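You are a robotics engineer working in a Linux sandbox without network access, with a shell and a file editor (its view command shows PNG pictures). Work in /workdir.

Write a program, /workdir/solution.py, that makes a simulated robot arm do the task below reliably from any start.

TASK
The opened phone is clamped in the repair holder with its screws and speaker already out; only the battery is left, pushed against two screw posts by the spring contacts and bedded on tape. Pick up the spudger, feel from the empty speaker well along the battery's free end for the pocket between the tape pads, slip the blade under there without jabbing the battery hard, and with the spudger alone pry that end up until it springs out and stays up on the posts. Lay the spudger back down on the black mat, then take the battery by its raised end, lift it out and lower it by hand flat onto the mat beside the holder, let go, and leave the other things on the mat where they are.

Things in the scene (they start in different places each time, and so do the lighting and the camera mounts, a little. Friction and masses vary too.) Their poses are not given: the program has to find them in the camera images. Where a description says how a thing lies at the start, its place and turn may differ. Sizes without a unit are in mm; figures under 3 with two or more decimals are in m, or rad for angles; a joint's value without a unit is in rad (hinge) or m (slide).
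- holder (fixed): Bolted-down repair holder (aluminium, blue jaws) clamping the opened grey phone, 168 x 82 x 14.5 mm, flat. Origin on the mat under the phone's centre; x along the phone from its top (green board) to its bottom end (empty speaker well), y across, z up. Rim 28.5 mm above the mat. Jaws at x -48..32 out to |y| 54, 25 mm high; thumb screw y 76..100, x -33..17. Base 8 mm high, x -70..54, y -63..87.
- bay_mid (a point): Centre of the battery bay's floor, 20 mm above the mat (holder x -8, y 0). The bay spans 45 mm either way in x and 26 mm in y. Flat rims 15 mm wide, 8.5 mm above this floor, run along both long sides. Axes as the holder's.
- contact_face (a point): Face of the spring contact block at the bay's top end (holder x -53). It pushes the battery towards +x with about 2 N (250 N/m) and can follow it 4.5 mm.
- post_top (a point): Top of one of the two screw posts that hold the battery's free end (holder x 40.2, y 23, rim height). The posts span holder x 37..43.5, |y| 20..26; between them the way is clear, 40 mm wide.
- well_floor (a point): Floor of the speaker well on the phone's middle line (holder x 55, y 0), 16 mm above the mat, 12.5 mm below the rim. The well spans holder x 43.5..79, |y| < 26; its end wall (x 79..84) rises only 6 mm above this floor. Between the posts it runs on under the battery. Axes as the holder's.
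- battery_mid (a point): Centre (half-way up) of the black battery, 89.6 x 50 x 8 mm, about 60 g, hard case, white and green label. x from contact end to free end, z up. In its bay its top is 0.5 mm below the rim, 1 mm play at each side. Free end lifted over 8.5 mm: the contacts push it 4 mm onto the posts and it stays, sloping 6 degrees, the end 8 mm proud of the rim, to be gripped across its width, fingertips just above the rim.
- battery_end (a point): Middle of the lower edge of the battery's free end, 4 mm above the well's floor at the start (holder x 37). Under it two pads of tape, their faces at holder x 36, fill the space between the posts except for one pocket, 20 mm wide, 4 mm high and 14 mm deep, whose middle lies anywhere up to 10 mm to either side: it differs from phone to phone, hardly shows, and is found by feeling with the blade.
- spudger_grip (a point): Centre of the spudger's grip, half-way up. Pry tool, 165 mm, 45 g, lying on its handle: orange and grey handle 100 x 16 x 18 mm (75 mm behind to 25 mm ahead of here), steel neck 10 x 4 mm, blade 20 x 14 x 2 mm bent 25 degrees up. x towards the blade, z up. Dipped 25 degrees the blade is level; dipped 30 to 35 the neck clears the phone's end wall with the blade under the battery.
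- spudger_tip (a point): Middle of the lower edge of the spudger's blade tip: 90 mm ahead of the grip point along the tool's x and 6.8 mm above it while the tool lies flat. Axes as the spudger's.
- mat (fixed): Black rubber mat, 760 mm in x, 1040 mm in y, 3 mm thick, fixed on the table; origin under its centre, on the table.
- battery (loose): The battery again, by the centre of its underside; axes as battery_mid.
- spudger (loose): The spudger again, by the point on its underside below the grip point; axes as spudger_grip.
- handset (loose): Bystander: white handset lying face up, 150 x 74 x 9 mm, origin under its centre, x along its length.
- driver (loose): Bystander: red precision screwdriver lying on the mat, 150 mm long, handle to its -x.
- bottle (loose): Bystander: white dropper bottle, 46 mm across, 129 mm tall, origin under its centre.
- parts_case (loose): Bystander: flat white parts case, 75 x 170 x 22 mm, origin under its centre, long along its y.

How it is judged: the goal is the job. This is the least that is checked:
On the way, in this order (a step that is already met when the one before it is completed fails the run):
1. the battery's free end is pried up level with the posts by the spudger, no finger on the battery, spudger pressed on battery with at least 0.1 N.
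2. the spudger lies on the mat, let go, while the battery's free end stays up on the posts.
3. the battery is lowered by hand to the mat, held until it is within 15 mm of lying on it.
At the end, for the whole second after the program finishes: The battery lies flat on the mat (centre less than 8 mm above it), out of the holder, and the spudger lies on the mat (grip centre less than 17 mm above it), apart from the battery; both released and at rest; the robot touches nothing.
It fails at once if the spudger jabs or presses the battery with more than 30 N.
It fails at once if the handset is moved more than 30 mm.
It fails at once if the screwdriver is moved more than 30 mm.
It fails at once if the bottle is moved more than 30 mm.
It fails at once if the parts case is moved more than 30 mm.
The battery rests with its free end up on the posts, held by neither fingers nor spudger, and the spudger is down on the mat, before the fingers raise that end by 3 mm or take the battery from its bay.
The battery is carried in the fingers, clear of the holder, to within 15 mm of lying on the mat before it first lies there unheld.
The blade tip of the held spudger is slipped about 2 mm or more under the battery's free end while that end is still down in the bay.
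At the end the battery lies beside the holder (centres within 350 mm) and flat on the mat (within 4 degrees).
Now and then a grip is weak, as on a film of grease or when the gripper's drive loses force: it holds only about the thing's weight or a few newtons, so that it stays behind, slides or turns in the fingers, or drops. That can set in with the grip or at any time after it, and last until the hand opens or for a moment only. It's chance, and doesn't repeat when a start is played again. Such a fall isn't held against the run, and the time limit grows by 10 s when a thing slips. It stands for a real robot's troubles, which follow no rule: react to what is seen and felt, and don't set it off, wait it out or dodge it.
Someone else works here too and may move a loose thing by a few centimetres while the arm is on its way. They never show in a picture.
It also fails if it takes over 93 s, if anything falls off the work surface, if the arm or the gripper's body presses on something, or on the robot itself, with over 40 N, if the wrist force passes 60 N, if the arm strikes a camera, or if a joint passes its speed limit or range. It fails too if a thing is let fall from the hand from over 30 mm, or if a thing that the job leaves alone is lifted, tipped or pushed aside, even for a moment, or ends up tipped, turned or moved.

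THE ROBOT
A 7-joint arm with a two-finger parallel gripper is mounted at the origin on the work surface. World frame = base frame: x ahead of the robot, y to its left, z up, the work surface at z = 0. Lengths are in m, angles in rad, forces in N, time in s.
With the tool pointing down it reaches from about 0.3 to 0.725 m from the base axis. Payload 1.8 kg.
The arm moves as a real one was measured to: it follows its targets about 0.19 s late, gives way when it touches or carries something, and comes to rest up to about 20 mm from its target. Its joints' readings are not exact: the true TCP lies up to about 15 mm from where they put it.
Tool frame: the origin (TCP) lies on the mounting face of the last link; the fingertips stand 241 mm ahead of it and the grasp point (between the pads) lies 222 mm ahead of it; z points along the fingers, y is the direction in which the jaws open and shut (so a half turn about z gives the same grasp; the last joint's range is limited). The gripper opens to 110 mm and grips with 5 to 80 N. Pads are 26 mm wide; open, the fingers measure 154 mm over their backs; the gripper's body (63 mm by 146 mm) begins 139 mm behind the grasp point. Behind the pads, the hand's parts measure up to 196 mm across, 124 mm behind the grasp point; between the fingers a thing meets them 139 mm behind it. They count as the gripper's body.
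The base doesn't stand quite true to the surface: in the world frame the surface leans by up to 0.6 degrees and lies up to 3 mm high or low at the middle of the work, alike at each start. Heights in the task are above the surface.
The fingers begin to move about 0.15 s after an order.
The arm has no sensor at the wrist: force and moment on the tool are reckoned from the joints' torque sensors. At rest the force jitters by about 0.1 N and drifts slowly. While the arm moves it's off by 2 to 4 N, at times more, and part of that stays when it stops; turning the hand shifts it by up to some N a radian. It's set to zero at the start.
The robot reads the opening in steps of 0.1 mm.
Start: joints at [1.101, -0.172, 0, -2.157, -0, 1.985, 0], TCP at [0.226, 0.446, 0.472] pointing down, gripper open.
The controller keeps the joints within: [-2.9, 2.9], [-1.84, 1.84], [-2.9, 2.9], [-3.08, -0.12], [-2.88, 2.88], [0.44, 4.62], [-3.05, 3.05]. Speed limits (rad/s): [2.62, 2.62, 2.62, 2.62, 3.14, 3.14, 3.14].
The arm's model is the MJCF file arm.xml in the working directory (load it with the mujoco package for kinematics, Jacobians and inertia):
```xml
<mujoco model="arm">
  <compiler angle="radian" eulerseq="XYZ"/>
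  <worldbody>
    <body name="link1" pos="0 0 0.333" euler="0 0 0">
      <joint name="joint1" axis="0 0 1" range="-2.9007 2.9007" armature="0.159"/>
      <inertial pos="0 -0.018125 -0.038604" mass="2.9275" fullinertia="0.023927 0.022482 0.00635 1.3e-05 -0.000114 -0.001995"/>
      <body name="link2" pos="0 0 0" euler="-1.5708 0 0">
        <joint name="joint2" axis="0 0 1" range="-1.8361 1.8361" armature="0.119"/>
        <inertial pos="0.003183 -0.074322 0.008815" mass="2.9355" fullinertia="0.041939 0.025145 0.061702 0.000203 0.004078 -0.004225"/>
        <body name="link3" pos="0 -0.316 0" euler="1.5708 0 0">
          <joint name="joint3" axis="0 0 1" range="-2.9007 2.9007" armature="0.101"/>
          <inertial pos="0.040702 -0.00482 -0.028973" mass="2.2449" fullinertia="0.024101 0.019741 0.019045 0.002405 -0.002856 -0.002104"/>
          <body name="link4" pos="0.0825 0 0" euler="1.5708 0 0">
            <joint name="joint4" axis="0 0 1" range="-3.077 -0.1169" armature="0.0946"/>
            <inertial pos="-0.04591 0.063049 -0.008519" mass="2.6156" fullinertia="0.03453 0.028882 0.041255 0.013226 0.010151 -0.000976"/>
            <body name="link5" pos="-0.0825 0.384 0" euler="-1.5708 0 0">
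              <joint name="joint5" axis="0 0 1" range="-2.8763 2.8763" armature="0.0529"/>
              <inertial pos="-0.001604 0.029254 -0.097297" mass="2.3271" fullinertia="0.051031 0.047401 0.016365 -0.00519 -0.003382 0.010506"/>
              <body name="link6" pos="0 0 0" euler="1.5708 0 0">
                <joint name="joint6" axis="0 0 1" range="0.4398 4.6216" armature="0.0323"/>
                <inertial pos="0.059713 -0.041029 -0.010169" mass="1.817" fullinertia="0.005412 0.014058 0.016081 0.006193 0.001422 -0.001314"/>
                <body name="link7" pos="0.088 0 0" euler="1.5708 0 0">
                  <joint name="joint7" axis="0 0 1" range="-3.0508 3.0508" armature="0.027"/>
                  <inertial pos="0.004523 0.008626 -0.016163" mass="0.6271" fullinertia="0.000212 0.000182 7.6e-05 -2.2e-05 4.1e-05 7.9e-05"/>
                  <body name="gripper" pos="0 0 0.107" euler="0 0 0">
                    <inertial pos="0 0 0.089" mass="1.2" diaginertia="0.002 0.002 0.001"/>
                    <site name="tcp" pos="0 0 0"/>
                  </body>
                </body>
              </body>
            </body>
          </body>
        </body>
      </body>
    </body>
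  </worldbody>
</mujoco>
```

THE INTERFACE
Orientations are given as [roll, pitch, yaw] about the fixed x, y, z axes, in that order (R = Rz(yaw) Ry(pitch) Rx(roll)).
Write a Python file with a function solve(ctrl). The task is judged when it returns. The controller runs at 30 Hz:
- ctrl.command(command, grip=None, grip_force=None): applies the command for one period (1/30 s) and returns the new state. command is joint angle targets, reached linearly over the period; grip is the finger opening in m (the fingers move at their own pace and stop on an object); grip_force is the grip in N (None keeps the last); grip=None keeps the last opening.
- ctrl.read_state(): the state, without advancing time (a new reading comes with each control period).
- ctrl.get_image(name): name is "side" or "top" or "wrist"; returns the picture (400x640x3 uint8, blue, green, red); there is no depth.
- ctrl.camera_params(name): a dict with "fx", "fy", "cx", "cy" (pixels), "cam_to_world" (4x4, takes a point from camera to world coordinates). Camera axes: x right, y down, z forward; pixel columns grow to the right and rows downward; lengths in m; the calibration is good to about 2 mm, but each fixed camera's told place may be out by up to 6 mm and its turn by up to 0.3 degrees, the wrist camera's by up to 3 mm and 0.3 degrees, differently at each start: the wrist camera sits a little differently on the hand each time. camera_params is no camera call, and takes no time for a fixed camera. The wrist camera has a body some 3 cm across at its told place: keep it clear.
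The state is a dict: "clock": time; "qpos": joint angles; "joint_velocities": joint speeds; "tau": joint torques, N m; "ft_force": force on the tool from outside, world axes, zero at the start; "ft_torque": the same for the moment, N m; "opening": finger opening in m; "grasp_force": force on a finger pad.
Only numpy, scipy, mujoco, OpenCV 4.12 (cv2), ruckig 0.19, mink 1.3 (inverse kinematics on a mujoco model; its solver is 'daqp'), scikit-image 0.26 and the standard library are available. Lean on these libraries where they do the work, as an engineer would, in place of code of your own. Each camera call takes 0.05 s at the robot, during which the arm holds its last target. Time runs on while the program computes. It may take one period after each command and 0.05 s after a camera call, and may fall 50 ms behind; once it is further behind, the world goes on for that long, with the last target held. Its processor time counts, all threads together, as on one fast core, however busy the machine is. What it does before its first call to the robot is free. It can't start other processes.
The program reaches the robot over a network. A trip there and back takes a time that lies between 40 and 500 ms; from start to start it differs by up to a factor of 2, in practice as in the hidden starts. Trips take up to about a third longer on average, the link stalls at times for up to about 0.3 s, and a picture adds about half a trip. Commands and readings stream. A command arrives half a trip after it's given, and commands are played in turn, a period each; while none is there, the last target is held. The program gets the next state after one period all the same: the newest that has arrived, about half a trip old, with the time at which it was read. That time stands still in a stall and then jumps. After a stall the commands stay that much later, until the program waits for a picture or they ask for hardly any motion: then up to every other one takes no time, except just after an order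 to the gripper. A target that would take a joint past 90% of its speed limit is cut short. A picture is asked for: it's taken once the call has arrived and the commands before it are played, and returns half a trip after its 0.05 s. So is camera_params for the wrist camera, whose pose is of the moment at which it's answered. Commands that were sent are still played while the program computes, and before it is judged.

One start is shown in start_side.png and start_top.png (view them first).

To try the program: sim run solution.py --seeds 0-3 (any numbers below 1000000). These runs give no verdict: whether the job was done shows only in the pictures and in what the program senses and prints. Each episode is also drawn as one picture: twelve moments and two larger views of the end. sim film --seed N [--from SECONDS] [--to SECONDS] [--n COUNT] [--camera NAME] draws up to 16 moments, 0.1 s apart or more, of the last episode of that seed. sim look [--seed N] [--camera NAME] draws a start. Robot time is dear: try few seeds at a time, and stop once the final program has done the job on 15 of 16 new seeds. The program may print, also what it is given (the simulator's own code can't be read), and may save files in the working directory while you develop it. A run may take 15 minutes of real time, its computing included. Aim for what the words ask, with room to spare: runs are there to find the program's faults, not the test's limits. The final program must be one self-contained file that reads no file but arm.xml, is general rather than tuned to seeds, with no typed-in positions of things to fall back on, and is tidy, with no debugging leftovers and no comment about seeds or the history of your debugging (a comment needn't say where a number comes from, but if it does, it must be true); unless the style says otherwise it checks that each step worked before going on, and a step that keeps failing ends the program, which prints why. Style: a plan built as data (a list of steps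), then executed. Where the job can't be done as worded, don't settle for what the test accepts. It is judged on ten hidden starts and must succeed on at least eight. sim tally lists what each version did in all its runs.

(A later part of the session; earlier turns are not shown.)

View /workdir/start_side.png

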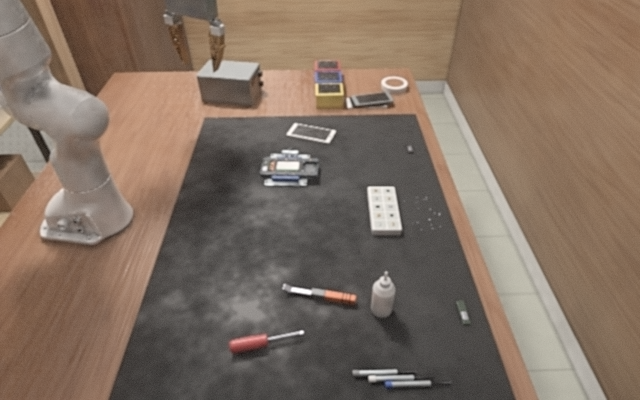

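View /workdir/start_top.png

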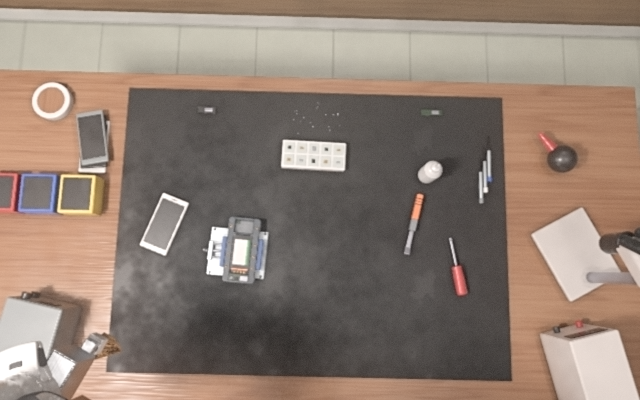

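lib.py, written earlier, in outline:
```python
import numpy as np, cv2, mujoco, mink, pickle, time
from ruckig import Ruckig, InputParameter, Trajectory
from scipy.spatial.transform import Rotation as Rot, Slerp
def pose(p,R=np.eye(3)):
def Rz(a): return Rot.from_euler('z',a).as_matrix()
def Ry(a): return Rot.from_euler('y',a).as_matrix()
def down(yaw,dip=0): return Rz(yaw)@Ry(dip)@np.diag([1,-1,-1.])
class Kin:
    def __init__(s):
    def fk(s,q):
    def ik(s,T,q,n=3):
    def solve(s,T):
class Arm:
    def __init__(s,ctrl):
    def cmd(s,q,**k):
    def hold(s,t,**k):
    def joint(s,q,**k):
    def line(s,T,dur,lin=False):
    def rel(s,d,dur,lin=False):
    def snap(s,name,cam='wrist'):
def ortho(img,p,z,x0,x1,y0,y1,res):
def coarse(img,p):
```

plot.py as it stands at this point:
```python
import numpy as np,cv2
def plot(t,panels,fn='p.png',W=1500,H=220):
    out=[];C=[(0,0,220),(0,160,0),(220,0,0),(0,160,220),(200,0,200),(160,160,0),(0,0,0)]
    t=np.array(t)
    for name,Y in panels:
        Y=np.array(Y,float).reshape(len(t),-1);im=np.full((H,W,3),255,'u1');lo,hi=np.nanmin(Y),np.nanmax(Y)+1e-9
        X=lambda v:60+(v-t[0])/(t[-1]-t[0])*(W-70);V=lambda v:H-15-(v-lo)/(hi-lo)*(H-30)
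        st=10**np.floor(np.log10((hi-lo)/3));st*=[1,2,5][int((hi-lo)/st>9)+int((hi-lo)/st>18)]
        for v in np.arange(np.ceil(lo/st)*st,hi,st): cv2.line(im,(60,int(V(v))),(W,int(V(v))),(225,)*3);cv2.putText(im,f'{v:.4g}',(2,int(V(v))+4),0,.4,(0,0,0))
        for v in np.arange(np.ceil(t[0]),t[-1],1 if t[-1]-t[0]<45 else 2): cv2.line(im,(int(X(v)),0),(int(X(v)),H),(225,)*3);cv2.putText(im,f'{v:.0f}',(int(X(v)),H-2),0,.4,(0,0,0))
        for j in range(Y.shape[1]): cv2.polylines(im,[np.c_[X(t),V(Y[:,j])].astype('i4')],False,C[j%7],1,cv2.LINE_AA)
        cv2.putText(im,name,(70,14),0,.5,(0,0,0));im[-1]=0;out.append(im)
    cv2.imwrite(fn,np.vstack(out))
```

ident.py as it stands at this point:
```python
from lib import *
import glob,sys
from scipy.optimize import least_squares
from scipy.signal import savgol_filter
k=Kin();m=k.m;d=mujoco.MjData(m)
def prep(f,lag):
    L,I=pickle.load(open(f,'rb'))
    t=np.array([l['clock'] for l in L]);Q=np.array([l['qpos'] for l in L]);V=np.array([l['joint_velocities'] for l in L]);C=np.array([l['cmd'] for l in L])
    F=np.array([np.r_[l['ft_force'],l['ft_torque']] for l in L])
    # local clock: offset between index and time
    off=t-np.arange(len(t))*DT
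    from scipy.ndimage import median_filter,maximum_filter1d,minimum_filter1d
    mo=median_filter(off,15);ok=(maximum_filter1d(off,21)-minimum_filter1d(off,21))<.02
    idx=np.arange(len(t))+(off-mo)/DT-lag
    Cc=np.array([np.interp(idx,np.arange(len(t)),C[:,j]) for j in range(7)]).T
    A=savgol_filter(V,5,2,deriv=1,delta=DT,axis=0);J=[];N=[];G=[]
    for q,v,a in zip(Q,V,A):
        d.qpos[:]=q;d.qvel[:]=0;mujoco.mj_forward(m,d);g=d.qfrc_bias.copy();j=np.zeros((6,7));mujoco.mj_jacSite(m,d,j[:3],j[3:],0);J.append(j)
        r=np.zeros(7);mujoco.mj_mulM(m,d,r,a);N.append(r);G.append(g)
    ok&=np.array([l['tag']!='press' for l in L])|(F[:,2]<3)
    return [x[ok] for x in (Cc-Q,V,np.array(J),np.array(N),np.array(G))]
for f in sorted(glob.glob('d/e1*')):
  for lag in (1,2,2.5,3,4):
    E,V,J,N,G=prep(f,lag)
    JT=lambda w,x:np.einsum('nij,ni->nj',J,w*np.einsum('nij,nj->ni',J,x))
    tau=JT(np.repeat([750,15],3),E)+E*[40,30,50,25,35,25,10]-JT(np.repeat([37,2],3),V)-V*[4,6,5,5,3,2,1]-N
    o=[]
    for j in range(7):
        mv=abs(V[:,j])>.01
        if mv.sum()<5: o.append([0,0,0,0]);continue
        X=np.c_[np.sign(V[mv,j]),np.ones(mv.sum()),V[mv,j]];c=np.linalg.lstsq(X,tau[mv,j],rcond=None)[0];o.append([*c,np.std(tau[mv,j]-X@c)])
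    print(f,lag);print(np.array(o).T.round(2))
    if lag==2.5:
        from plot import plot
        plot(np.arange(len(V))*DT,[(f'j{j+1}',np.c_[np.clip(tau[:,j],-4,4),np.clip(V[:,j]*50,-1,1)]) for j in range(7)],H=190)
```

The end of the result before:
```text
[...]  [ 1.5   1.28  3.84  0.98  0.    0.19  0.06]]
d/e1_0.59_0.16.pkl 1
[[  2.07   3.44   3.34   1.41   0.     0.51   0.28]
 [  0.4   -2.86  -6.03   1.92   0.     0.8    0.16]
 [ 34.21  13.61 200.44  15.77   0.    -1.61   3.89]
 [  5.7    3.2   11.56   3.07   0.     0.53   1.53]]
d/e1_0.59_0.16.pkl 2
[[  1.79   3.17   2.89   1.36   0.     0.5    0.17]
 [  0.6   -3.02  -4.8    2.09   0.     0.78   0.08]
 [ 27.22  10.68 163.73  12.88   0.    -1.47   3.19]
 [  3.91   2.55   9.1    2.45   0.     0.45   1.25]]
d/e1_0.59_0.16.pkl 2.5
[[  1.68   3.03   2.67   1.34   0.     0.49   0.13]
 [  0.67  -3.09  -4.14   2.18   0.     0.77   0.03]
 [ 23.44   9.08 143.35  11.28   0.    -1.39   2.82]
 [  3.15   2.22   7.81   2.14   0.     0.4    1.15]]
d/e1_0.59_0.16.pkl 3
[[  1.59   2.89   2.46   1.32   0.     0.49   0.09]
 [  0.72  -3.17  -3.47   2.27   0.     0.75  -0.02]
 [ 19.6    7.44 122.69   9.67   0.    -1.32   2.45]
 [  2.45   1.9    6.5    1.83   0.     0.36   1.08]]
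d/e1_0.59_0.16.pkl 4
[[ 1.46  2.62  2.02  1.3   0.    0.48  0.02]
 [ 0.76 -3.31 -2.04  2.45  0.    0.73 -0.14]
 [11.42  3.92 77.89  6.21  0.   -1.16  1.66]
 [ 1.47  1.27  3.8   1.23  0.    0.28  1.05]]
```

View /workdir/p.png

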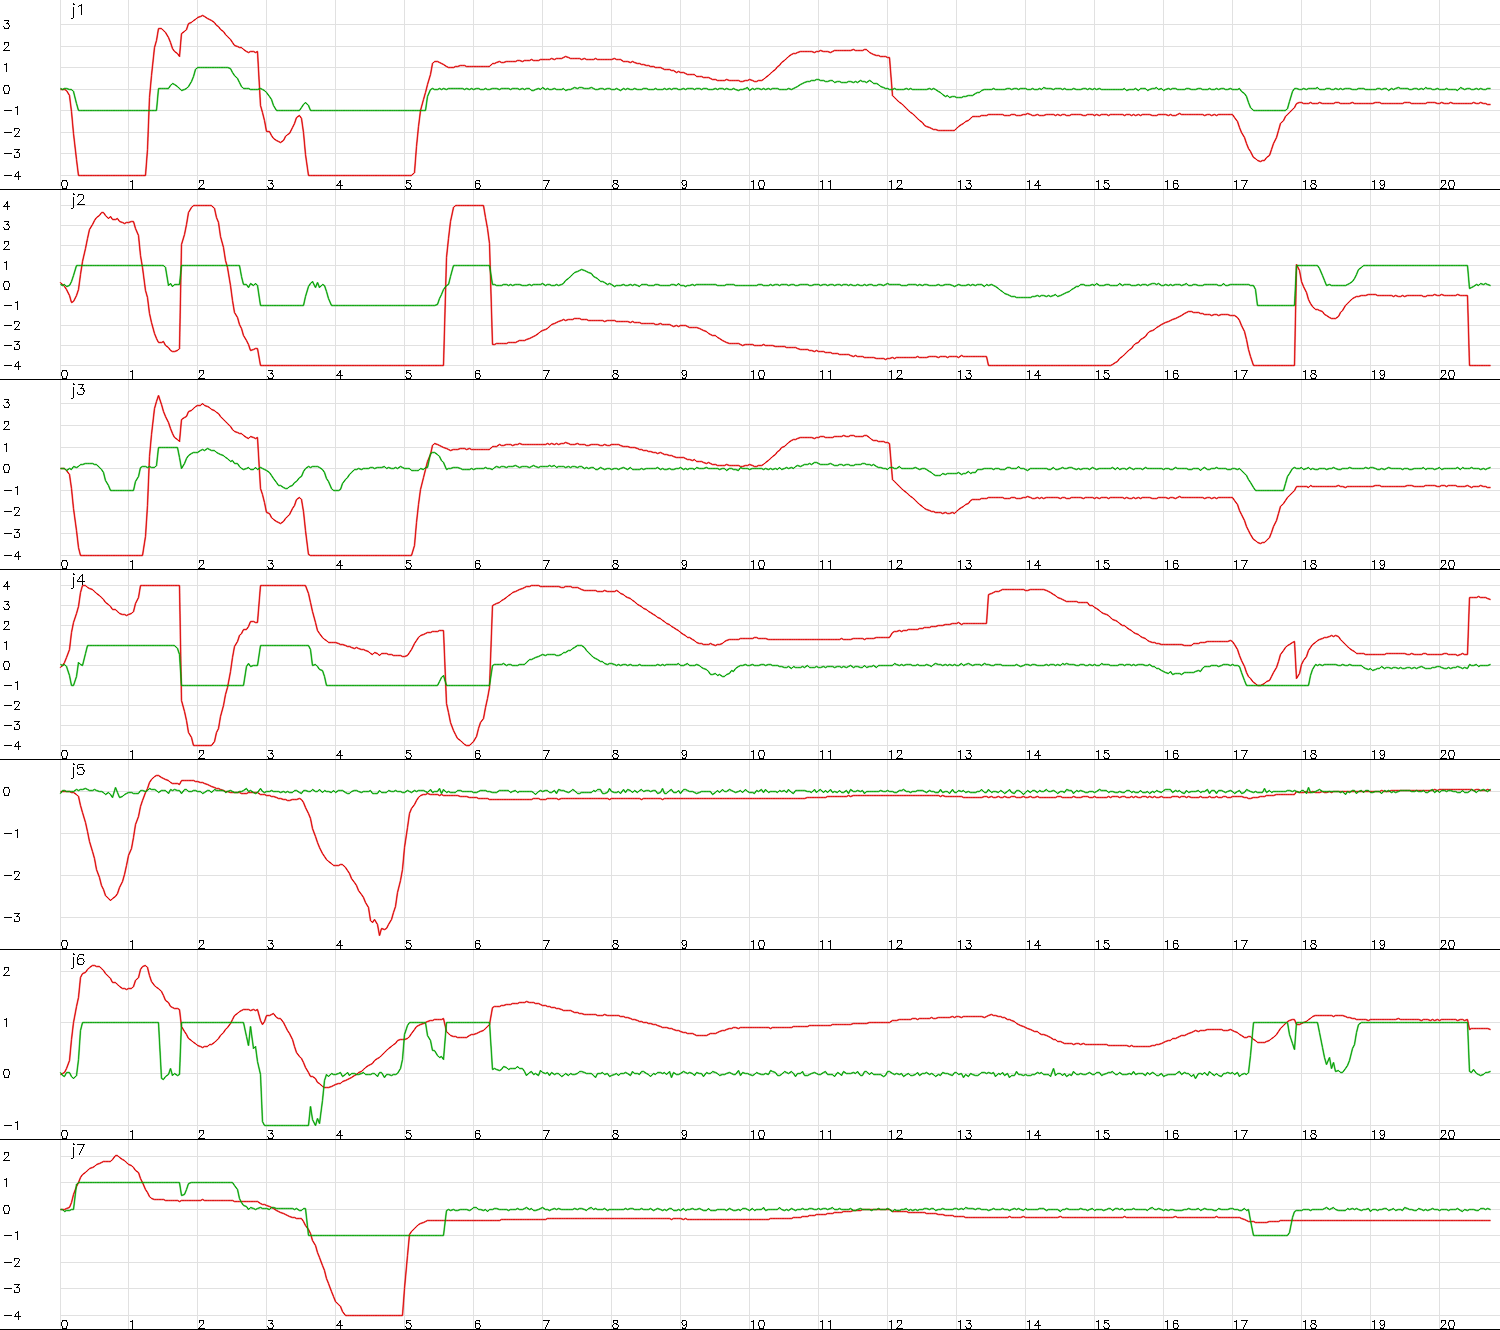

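```bash
cd /workdir; cat > e2.py <<'E'
exec(open('lib.py').read())
def solve(ctrl):
    a=Arm(ctrl);k=a.k
    c,yaw,g,gy=coarse(*a.snap('top','top'));rng=np.random.default_rng(int(c[0]*1e4))
    for T in (pose([*c,.14],down(yaw)),pose([*(c+.1*Rz(yaw)[:2,0]),.14],down(yaw+np.pi,.55))):
        a.tag='go';q0=k.solve(T);a.joint(q0);a.hold(.7);a.tag='id'
        w=rng.uniform(.7,1.4,7);w2=rng.uniform(2,4,7);amp=np.array([.04,.035,.04,.04,.08,.07,.1])
        for t in np.arange(0,13,DT):
            a.cmd(q0+amp*(np.sin(w*t)+.3*np.sin(w2*t))*min(1,t,13-t))
        a.hold(.5);a.snap('v')
    a.tag='dith'
    for i in range(120): a.cmd(q0+np.array([.006,.008,.006,.008,.015,.015,.02])*[1,1,-1,-1][i%4])
    a.q=q0;a.hold(.5)
    pickle.dump((a.log,a.imgs),open(f'd/e2_{c[0]:.2f}_{c[1]:.2f}.pkl','wb'))
E
sim run e2.py --seeds 3-4
cat > ident2.py <<'E'
from lib import *
import glob
from scipy.optimize import least_squares
from scipy.signal import savgol_filter
from scipy.ndimage import median_filter,maximum_filter1d,minimum_filter1d
k=Kin();m=k.m;d=mujoco.MjData(m)
def prep(f):
    L,I=pickle.load(open(f,'rb'));g=lambda n:np.array([l[n] for l in L])
    t,Q,V,C=g('clock'),g('qpos'),g('joint_velocities'),g('cmd')
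    off=t-np.arange(len(t))*DT;mo=median_filter(off,15);ok=(maximum_filter1d(off,21)-minimum_filter1d(off,21))<.02
    ok&=g('tag')=='id'
    A=savgol_filter(V,7,2,deriv=1,delta=DT,axis=0);J=[];N=[];G=[]
    for q,a in zip(Q,A):
        d.qpos[:]=q;mujoco.mj_forward(m,d);j=np.zeros((6,7));mujoco.mj_jacSite(m,d,j[:3],j[3:],0);J.append(j)
        r=np.zeros(7);mujoco.mj_mulM(m,d,r,a);N.append(r);G.append(d.qfrc_bias.copy())
    idx=(np.arange(len(t))+(off-mo)/DT)[ok];seg=(np.cumsum(np.r_[0,np.diff(np.where(ok)[0])>1]))
    return C,idx,seg,Q[ok],V[ok],np.array(J)[ok],np.array(N)[ok],np.array(G)[ok],g('tau')[ok]
for f in sorted(glob.glob('d/e2*')):
    C,idx,seg,Q,V,J,N,G,TAU=prep(f);ns=seg.max()+1
    JT=lambda w,x:np.einsum('nij,ni->nj',J,w*np.einsum('nij,nj->ni',J,x))
    Jz=np.einsum('nij,ni->nj',J[:,:3],np.tile([0,0,-9.81],(len(J),1)))
    half=(np.arange(len(Q))>len(Q)/2).astype(int)
    def model(x):
        Cc=np.array([np.interp(idx-x[40:][seg],np.arange(len(C)),C[:,j]) for j in range(7)]).T;E=Cc-Q
        return JT(np.repeat(x[:2],3),E)+E*x[2:9]-JT(np.repeat(x[9:11],3),V)-V*x[11:18]-N
    def res(x):
        r=model(x)-np.sign(V)*x[18:25]-x[25:39].reshape(2,7)[half]
        return np.r_[(r*(abs(V)>.012)/[1,1,1,1,.4,.4,.3]).ravel(),(x[:18]/x0[:18]-1)*W]
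    x0=np.r_[750,15,40,30,50,25,35,25,10,37,2,4,6,5,5,3,2,1,np.ones(7),np.zeros(15),np.ones(ns)*4.5]
    for W in (300,1):
        r=least_squares(res,x0,x_scale='jac',loss='soft_l1',f_scale=.3) if W==1 else least_squares(res,x0,x_scale='jac');x=r.x
        print(f,W,'K',x[:9].round(1),'D',x[9:18].round(1),'\n fc',x[18:25].round(2),'\n bias',x[25:32].round(2),x[32:39].round(2),'lag',x[40:].round(1),'rms',r.fun[:-18].reshape(-1,7).std(0).round(2))
        if W==300: tau=model(x)
    print('tau-G',(TAU-G)[half==0].mean(0),(TAU-G)[half==1].mean(0),'G',G[half==0].mean(0),G[half==1].mean(0))
from plot import plot
plot(np.arange(len(V))*DT,[(f'j{j+1}',np.c_[tau[:,j],np.clip(V[:,j]*20,-1,1),(TAU-G-N)[:,j]]) for j in range(7)],H=190)
E
python ident2.py
```

View /workdir/p.png

```text
seed 3: ran (38.07 s)
  peaks (forces smoothed over 0.04 s; joint_speed as a share of its limit): {'wrist_N': 3.26, 'joint_speed': 0.65}; upsets: ['spudger was moved 25 mm at 1.0 s']
seed 4: ran (37.94 s)
  peaks (forces smoothed over 0.04 s; joint_speed as a share of its limit): {'wrist_N': 3.89, 'joint_speed': 0.64}
seed 3 drawn, picture: /workdir/pics/film_8_3.png
seed 4 drawn, picture: /workdir/pics/film_8_4.png
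2 run
d/e2_0.54_-0.10.pkl 300 K [747.2  15.   40.   30.   50.   25.   35.   25.   10. ] D [37.  2.  4.  6.  5.  5.  3.  2.  1.] 
 fc [1.27 1.85 1.08 1.35 0.71 0.48 0.3 ] 
 bias [ 0.28 -3.75  0.07  2.92  0.11  0.73 -0.06] [ 0.16 -3.43 -0.19  3.24 -0.03  1.13 -0.06] lag [4.8 6.4 6.5 6.8 4.5 5.7 6.5] rms [0.21 0.11 0.2  0.14 0.19 0.31 0.17]
d/e2_0.54_-0.10.pkl 1 K [340.   12.6  35.   26.5  42.3  23.9  28.8  21.4   8.4] D [35.   1.7  4.3  5.2  4.8  5.   3.2  2.2  1.1] 
 fc [0.71 0.98 0.65 0.74 0.67 0.54 0.31] 
 bias [ 0.12 -1.83 -0.06  1.49  0.08  0.35 -0.04] [ 0.14 -1.81 -0.11  1.62  0.01  0.65 -0.06] lag [3.  5.  5.  4.9 3.  3.8 4.5] rms [0.02 0.04 0.02 0.02 0.03 0.07 0.02]
tau-G [ 1.083  -3.1402  0.7859  2.225   0.1678  0.4565 -0.0963] [ 0.8305 -3.7697  0.6346  3.2881  0.0381  1.0231  0.0714] G [  0.     -34.5929   0.0599  23.8726   0.6265   2.6889   0.0006] [  0.     -30.8063  -0.6518  22.2847  -0.251    3.3036   0.0271]
d/e2_0.65_0.13.pkl 300 K [746.5  15.   40.   30.   50.   25.   35.   25.   10. ] D [37.  2.  4.  6.  5.  5.  3.  2.  1.] 
 fc [1.24 2.21 0.93 1.34 0.67 0.48 0.3 ] 
 bias [ 0.29 -4.39  0.17  3.15  0.13  0.7  -0.05] [ 0.41 -4.46 -0.06  3.44  0.06  0.94 -0.07] lag [ 6.1 11.1  6.1] rms [0.17 0.16 0.28 0.22 0.23 0.28 0.17]
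d/e2_0.65_0.13.pkl 1 K [330.5  11.8  35.2  28.   44.8  22.2  29.   21.1   8.2] D [33.7  1.7  4.2  6.5  5.2  4.   3.2  2.4  1.1] 
 fc [0.73 1.09 0.68 0.77 0.68 0.51 0.3 ] 
 bias [ 0.26 -2.14  0.06  1.53  0.09  0.35 -0.04] [ 0.26 -2.17 -0.13  1.65  0.01  0.51 -0.06] lag [3.8 9.4 4.2] rms [0.04 0.04 0.05 0.03 0.05 0.07 0.03]
tau-G [-1.5929 -2.2755 -2.0266  0.5653 -0.5249 -0.4288 -0.212 ] [ 0.3229 -1.641  -0.127  -0.3616  0.0106 -0.194  -0.0148] G [  0.     -45.2451   0.3658  24.6618   0.6994   2.6272   0.0013] [  0.     -42.1255  -1.2965  23.3829   1.0801   3.0373   0.0272]
```

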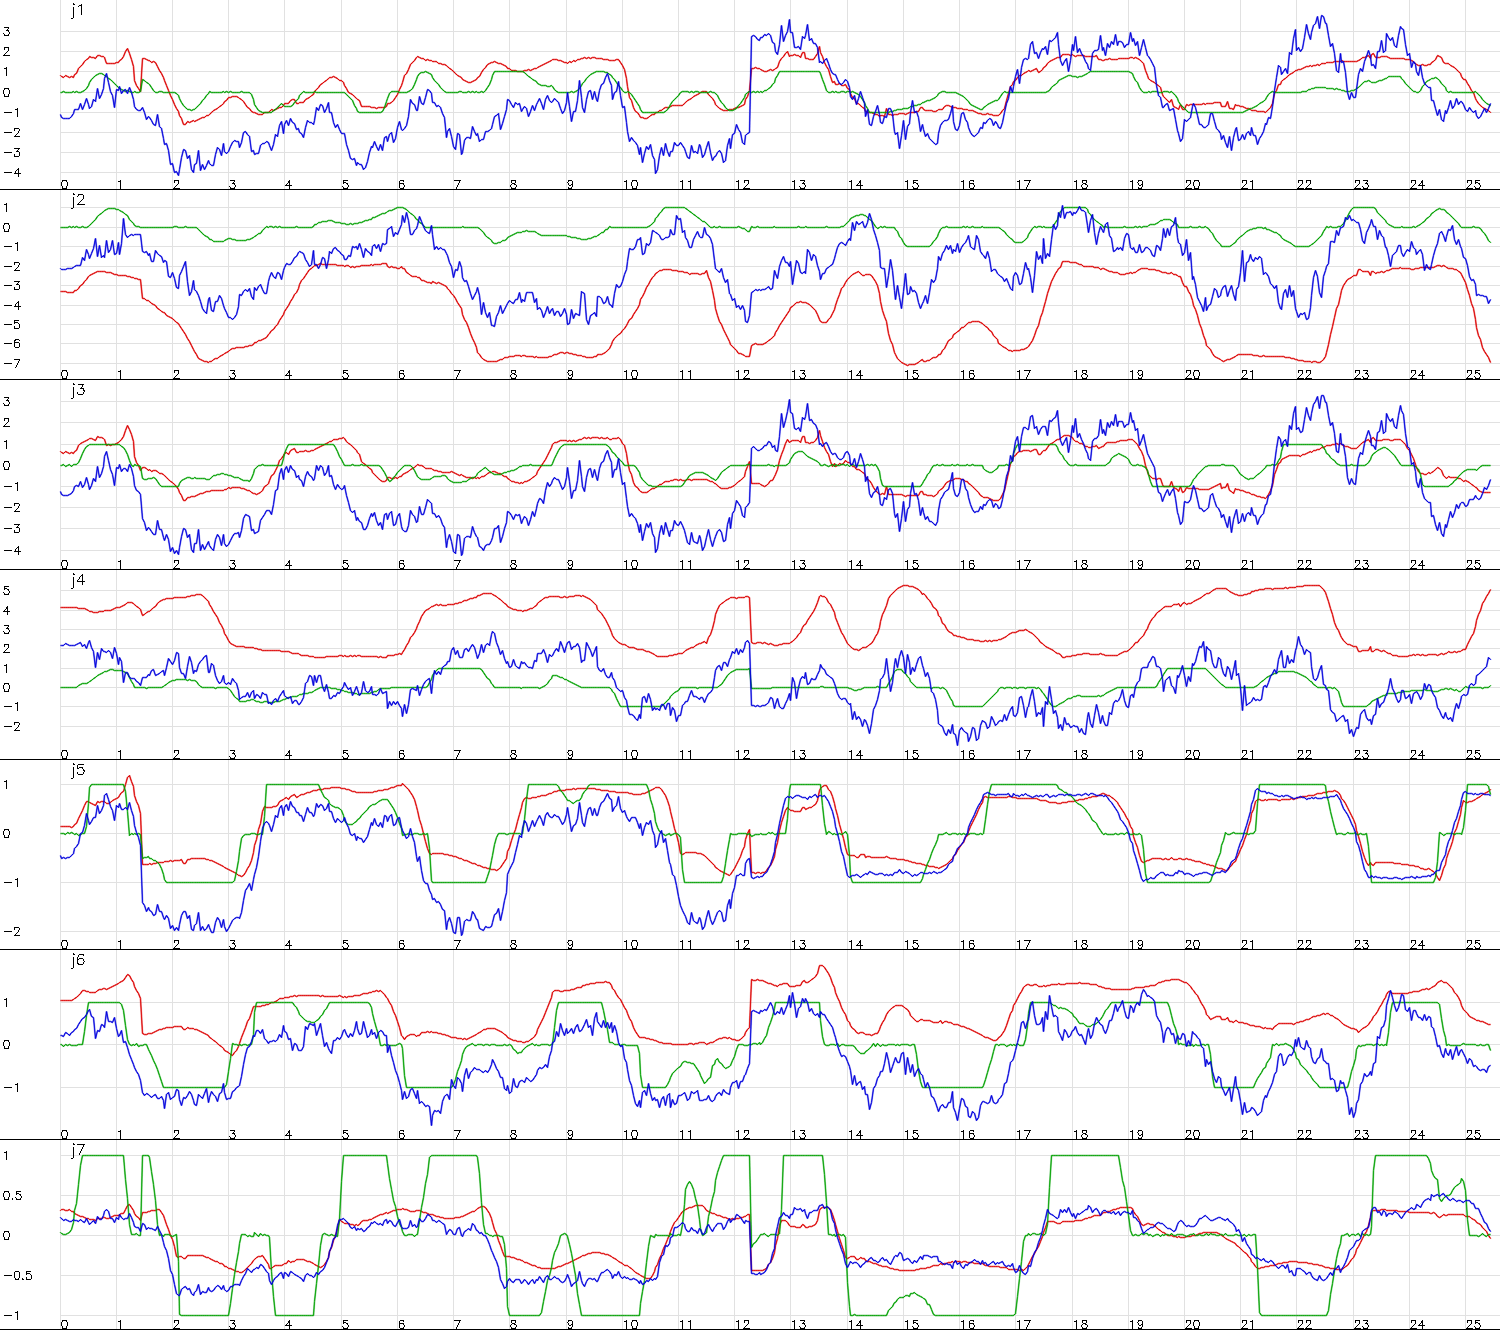

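```bash
cd /workdir; sed -n '1,/^    return C,idx/p' ident2.py > ident3.py; cat >> ident3.py <<'E'
for f in sorted(glob.glob('d/e2*')):
    C,idx,seg,Q,V,J,N,G,TAU=prep(f);ns=seg.max()+1
    JT=lambda w,x:np.einsum('nij,ni->nj',J,w*np.einsum('nij,nj->ni',J,x))
    Jz=J[:,2]*9.81;Zs=[]
    for q,j in zip(Q,J):
        R=k.fk(q)[:3,:3];Zs.append(j[3:].T@np.cross(R.T,[0,0,9.81]).T)
    Zs=np.array(Zs)
    def model(x):
        Cc=np.array([np.interp(idx-x[32:][seg],np.arange(len(C)),C[:,j]) for j in range(7)]).T;E=Cc-Q
        return JT(np.repeat([400,15],3),E)+E*[40,30,50,25,35,25,10]-JT(np.repeat([37,2],3),V)-V*([4,6,5,5,3,2,1]+x[25:32])-N
    def res(x):
        r=model(x)-np.sign(V)*(x[:7]+x[18:25]*abs(G)*.01)-x[7:14]-x[14]*Jz-Zs@x[15:18]
        return np.r_[(r*(abs(V)>.012)).ravel(),x[7:14]*.3,x[18:32]*.3]
    r=least_squares(res,np.r_[np.ones(7),np.zeros(25),np.ones(ns)*4.5],loss='soft_l1',f_scale=.1);x=r.x
    print(f,'\nfc',x[:7].round(2),'\nconst',x[7:14].round(2),'mass',x[14:18].round(3),'\nloadfr',x[18:25].round(2),'visc',x[25:32].round(2),'lag',x[32:].round(1),'rms',r.fun[:-21].reshape(-1,7).std(0).round(3))
from plot import plot
tau=model(x)-x[7:14]-x[14]*Jz-Zs@x[15:18]
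plot(np.arange(len(V))*DT,[(f'j{j+1}',np.c_[tau[:,j],np.clip(V[:,j]*5,-1,1)]) for j in range(7)],H=190)
E
python ident3.py
```

View /workdir/p.png

```text
d/e2_0.54_-0.10.pkl 
fc [0.83 0.7  0.76 0.82 0.83 0.62 0.37] 
const [ 0.16  0.28 -0.06 -0.23  0.09  0.07 -0.05] mass [ 0.456 -0.003 -0.002  0.043] 
loadfr [ 0.    1.26 -0.06  0.07 -0.01 -0.01  0.  ] visc [0.64 0.12 0.45 0.44 0.27 0.36 0.21] lag [3.3 5.3 5.3 5.3 3.3 4.1 5. ] rms [0.023 0.015 0.021 0.014 0.006 0.008 0.005]
d/e2_0.65_0.13.pkl 
fc [0.83 1.09 0.76 0.87 0.83 0.62 0.37] 
const [ 0.3   0.53  0.04 -0.31  0.04  0.07 -0.05] mass [ 0.481 -0.007 -0.005  0.031] 
loadfr [ 0.    0.4  -0.22 -0.01  0.   -0.07 -0.  ] visc [0.35 0.47 0.36 0.14 0.33 0.35 0.25] lag [4.1 9.8 4.6] rms [0.042 0.026 0.045 0.021 0.014 0.016 0.008]
```

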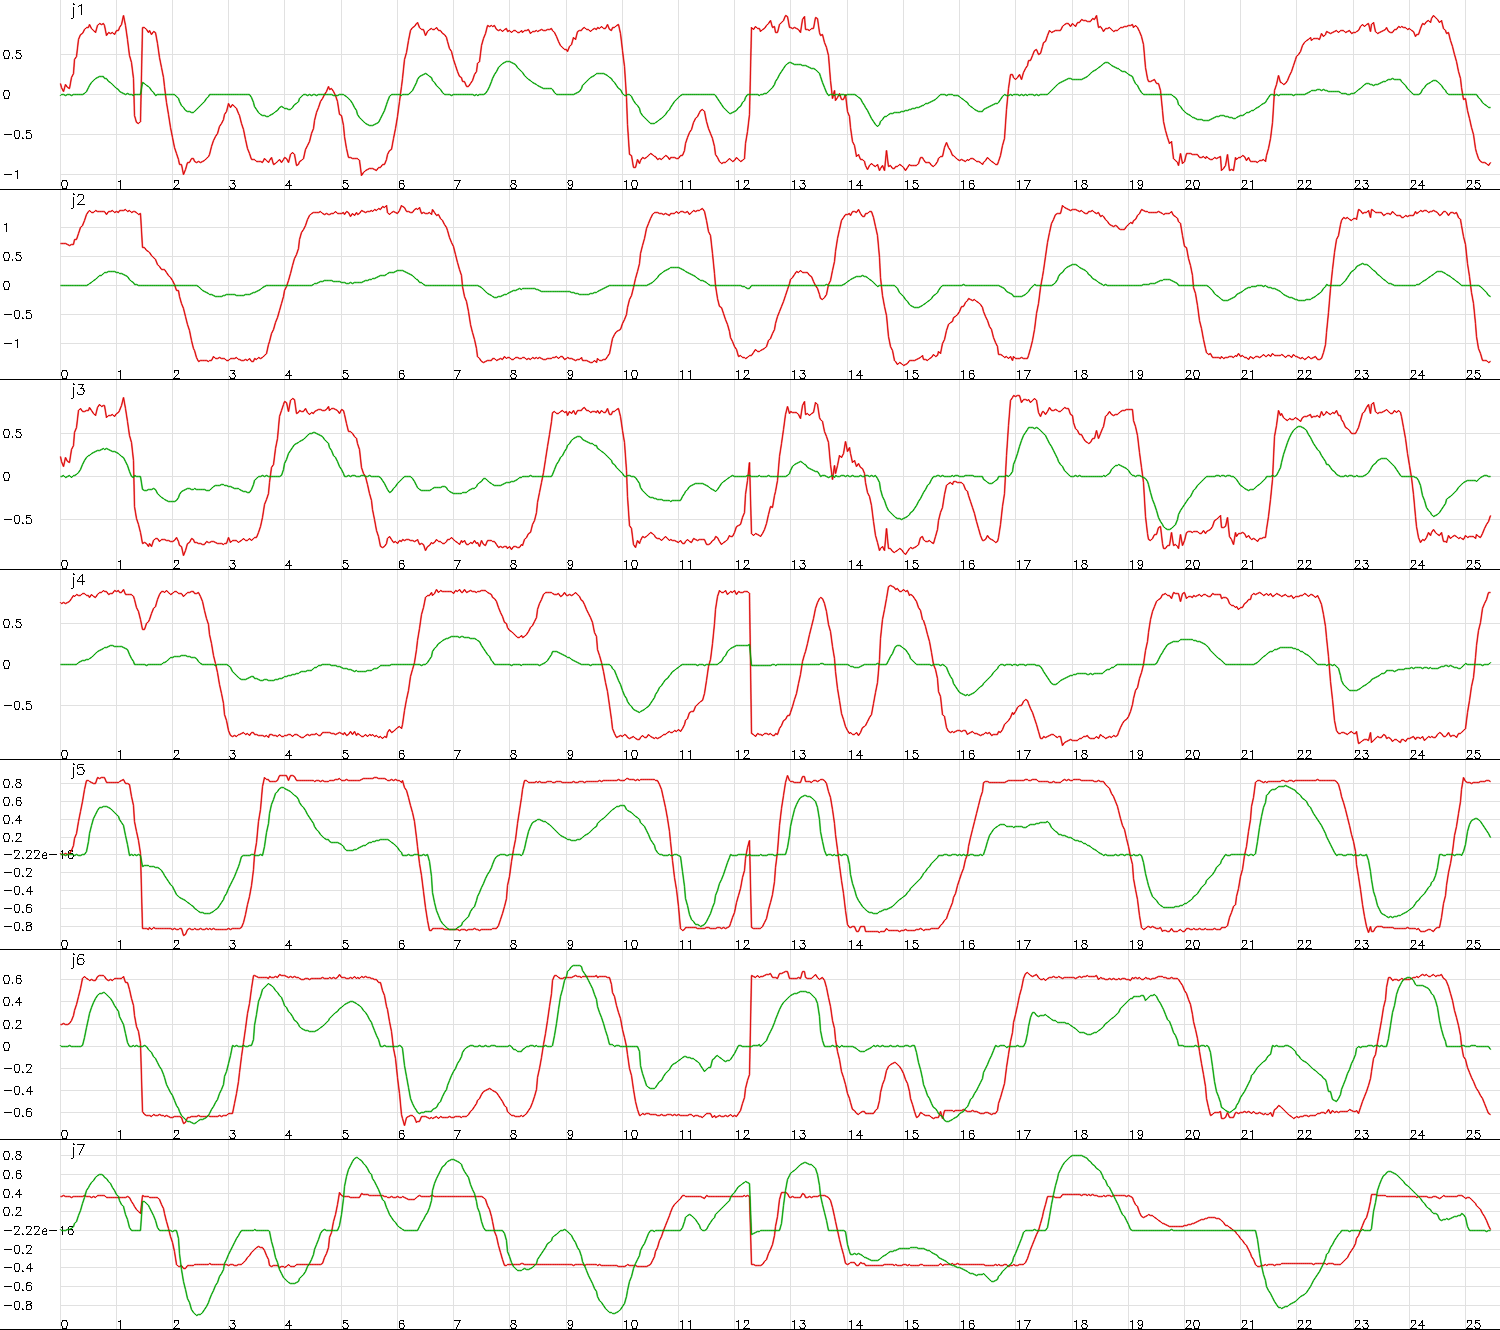

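```bash
cd /workdir; cat > v1.py <<'E'
from lib import *
import glob
from scipy.optimize import least_squares
def brass(img):
    f=img.astype('f4');y=np.minimum(f[...,2],f[...,1]*1.15)-f[...,0]
    g=cv2.GaussianBlur(y,(0,0),2)-cv2.GaussianBlur(y,(0,0),5)
    pk=(g==cv2.dilate(g,np.ones((9,9))))&(g>4);out=[]
    for v,u in np.argwhere(pk):
        if 1<u<638 and 1<v<398:
            sub=lambda a,b,c:.5*(a-c)/(a-2*b+c)
            out.append([u+sub(*g[v,u-1:u+2]),v+sub(*g[v-1:v+2,u]),g[v,u]])
    return np.array(out)
def proj(p,P):
    T=np.linalg.inv(p['cam_to_world']);c=P@T[:3,:3].T+T[:3,3];return c[:,:2]/c[:,2:]*p['fx']+[p['cx'],p['cy']]
def back(p,uv,z):
    T=p['cam_to_world'];r=np.c_[(uv-[p['cx'],p['cy']])/p['fx'],np.ones(len(uv))]@T[:3,:3].T;return T[:3,3]+r*((z-T[2,3])/r[:,2:])
O=[]
for f in sorted(glob.glob('d/e1*')):
    L,I=pickle.load(open(f,'rb'));I={i[0]:i[1:3] for i in I}
    c,yaw,g,gy=coarse(*I['top'])
    for n in ('h15','h06'):
        im,p=I[n];b=brass(im);P=(back(p,b[:,:2],.0315)-[*c,0])@Rz(yaw);k=(abs(P[:,0])<.08)&(abs(abs(P[:,1])-.033)<.011)
        print(n);print(np.c_[P[k,:2]*1e3,b[k,2]].T.round(1))
    im,p=I['h06'];p=dict(p,cam_to_world=np.linalg.inv(pose([*c,0],Rz(yaw)))@p['cam_to_world'])
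    O.append(ortho(im,p,.0315,-.1,.1,-.05,.05,.0002))
    im,p=I['s05'];p=dict(p,cam_to_world=np.linalg.inv(pose([*g,0],Rz(gy)))@p['cam_to_world'])
    O.append(ortho(im,p,.02,-.1,.1,-.025,.025,.0002))
O=np.vstack(O)
for x in range(0,1000,50):O[::6,x]=(0,0,255)
cv2.imwrite('m.png',O)
E
python v1.py
```

View /workdir/m.png

```text
h15
[[ 39.1  22.3   8.9  -1.  -10.3 -28.7 -50.3 -54.5]
 [ 24.5  36.   36.2  36.5  35.9  35.7  28.  -33.5]
 [  6.3  11.2  11.   10.8  10.2  10.4   5.6  16.9]]
h06
[[ 37.7  23.2  10.2   7.4  -8.  -16.5 -23.7 -34.  -48.3 -54.2 -54.2]
 [ 29.8  38.5  38.7  22.3  38.5  38.6 -40.9  38.   30.1 -22.1 -30.8]
 [  7.9  12.   11.7   8.1   7.    7.2   4.5  10.4   7.5  19.3  19.3]]
h15
[[ 69.4  69.4  46.6  40.5  23.8  23.6   9.    9.2  -6.2  -6.6 -20.7 -36.2 -36.1 -43. ]
 [ 26.8 -42.6  38.7 -29.   27.6 -43.1  30.9 -30.2  27.6 -42.7  31.   27.1 -42.1  40.8]
 [ 26.5  25.3   7.8   4.3  29.7  35.4  10.3   4.2  32.7  34.    9.3  27.5  31.5   6.4]]
h06
[[ 66.8  67.1  41.3  32.2  20.6  20.7  13.    6.8   6.7  -9.8  -9.4 -25.2 -26.  -39.6 -39.5 -44.5]
 [ 29.8 -40.1  41.2  35.2  29.6 -40.1 -27.4  35.  -27.4  29.7 -39.7  34.5 -43.7  30.2 -39.5  42.4]
 [ 28.6  29.7   8.2  11.6  31.7  37.    5.1  12.3   5.1  34.8  32.7  12.2   9.1  31.9  31.2   7.5]]
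```

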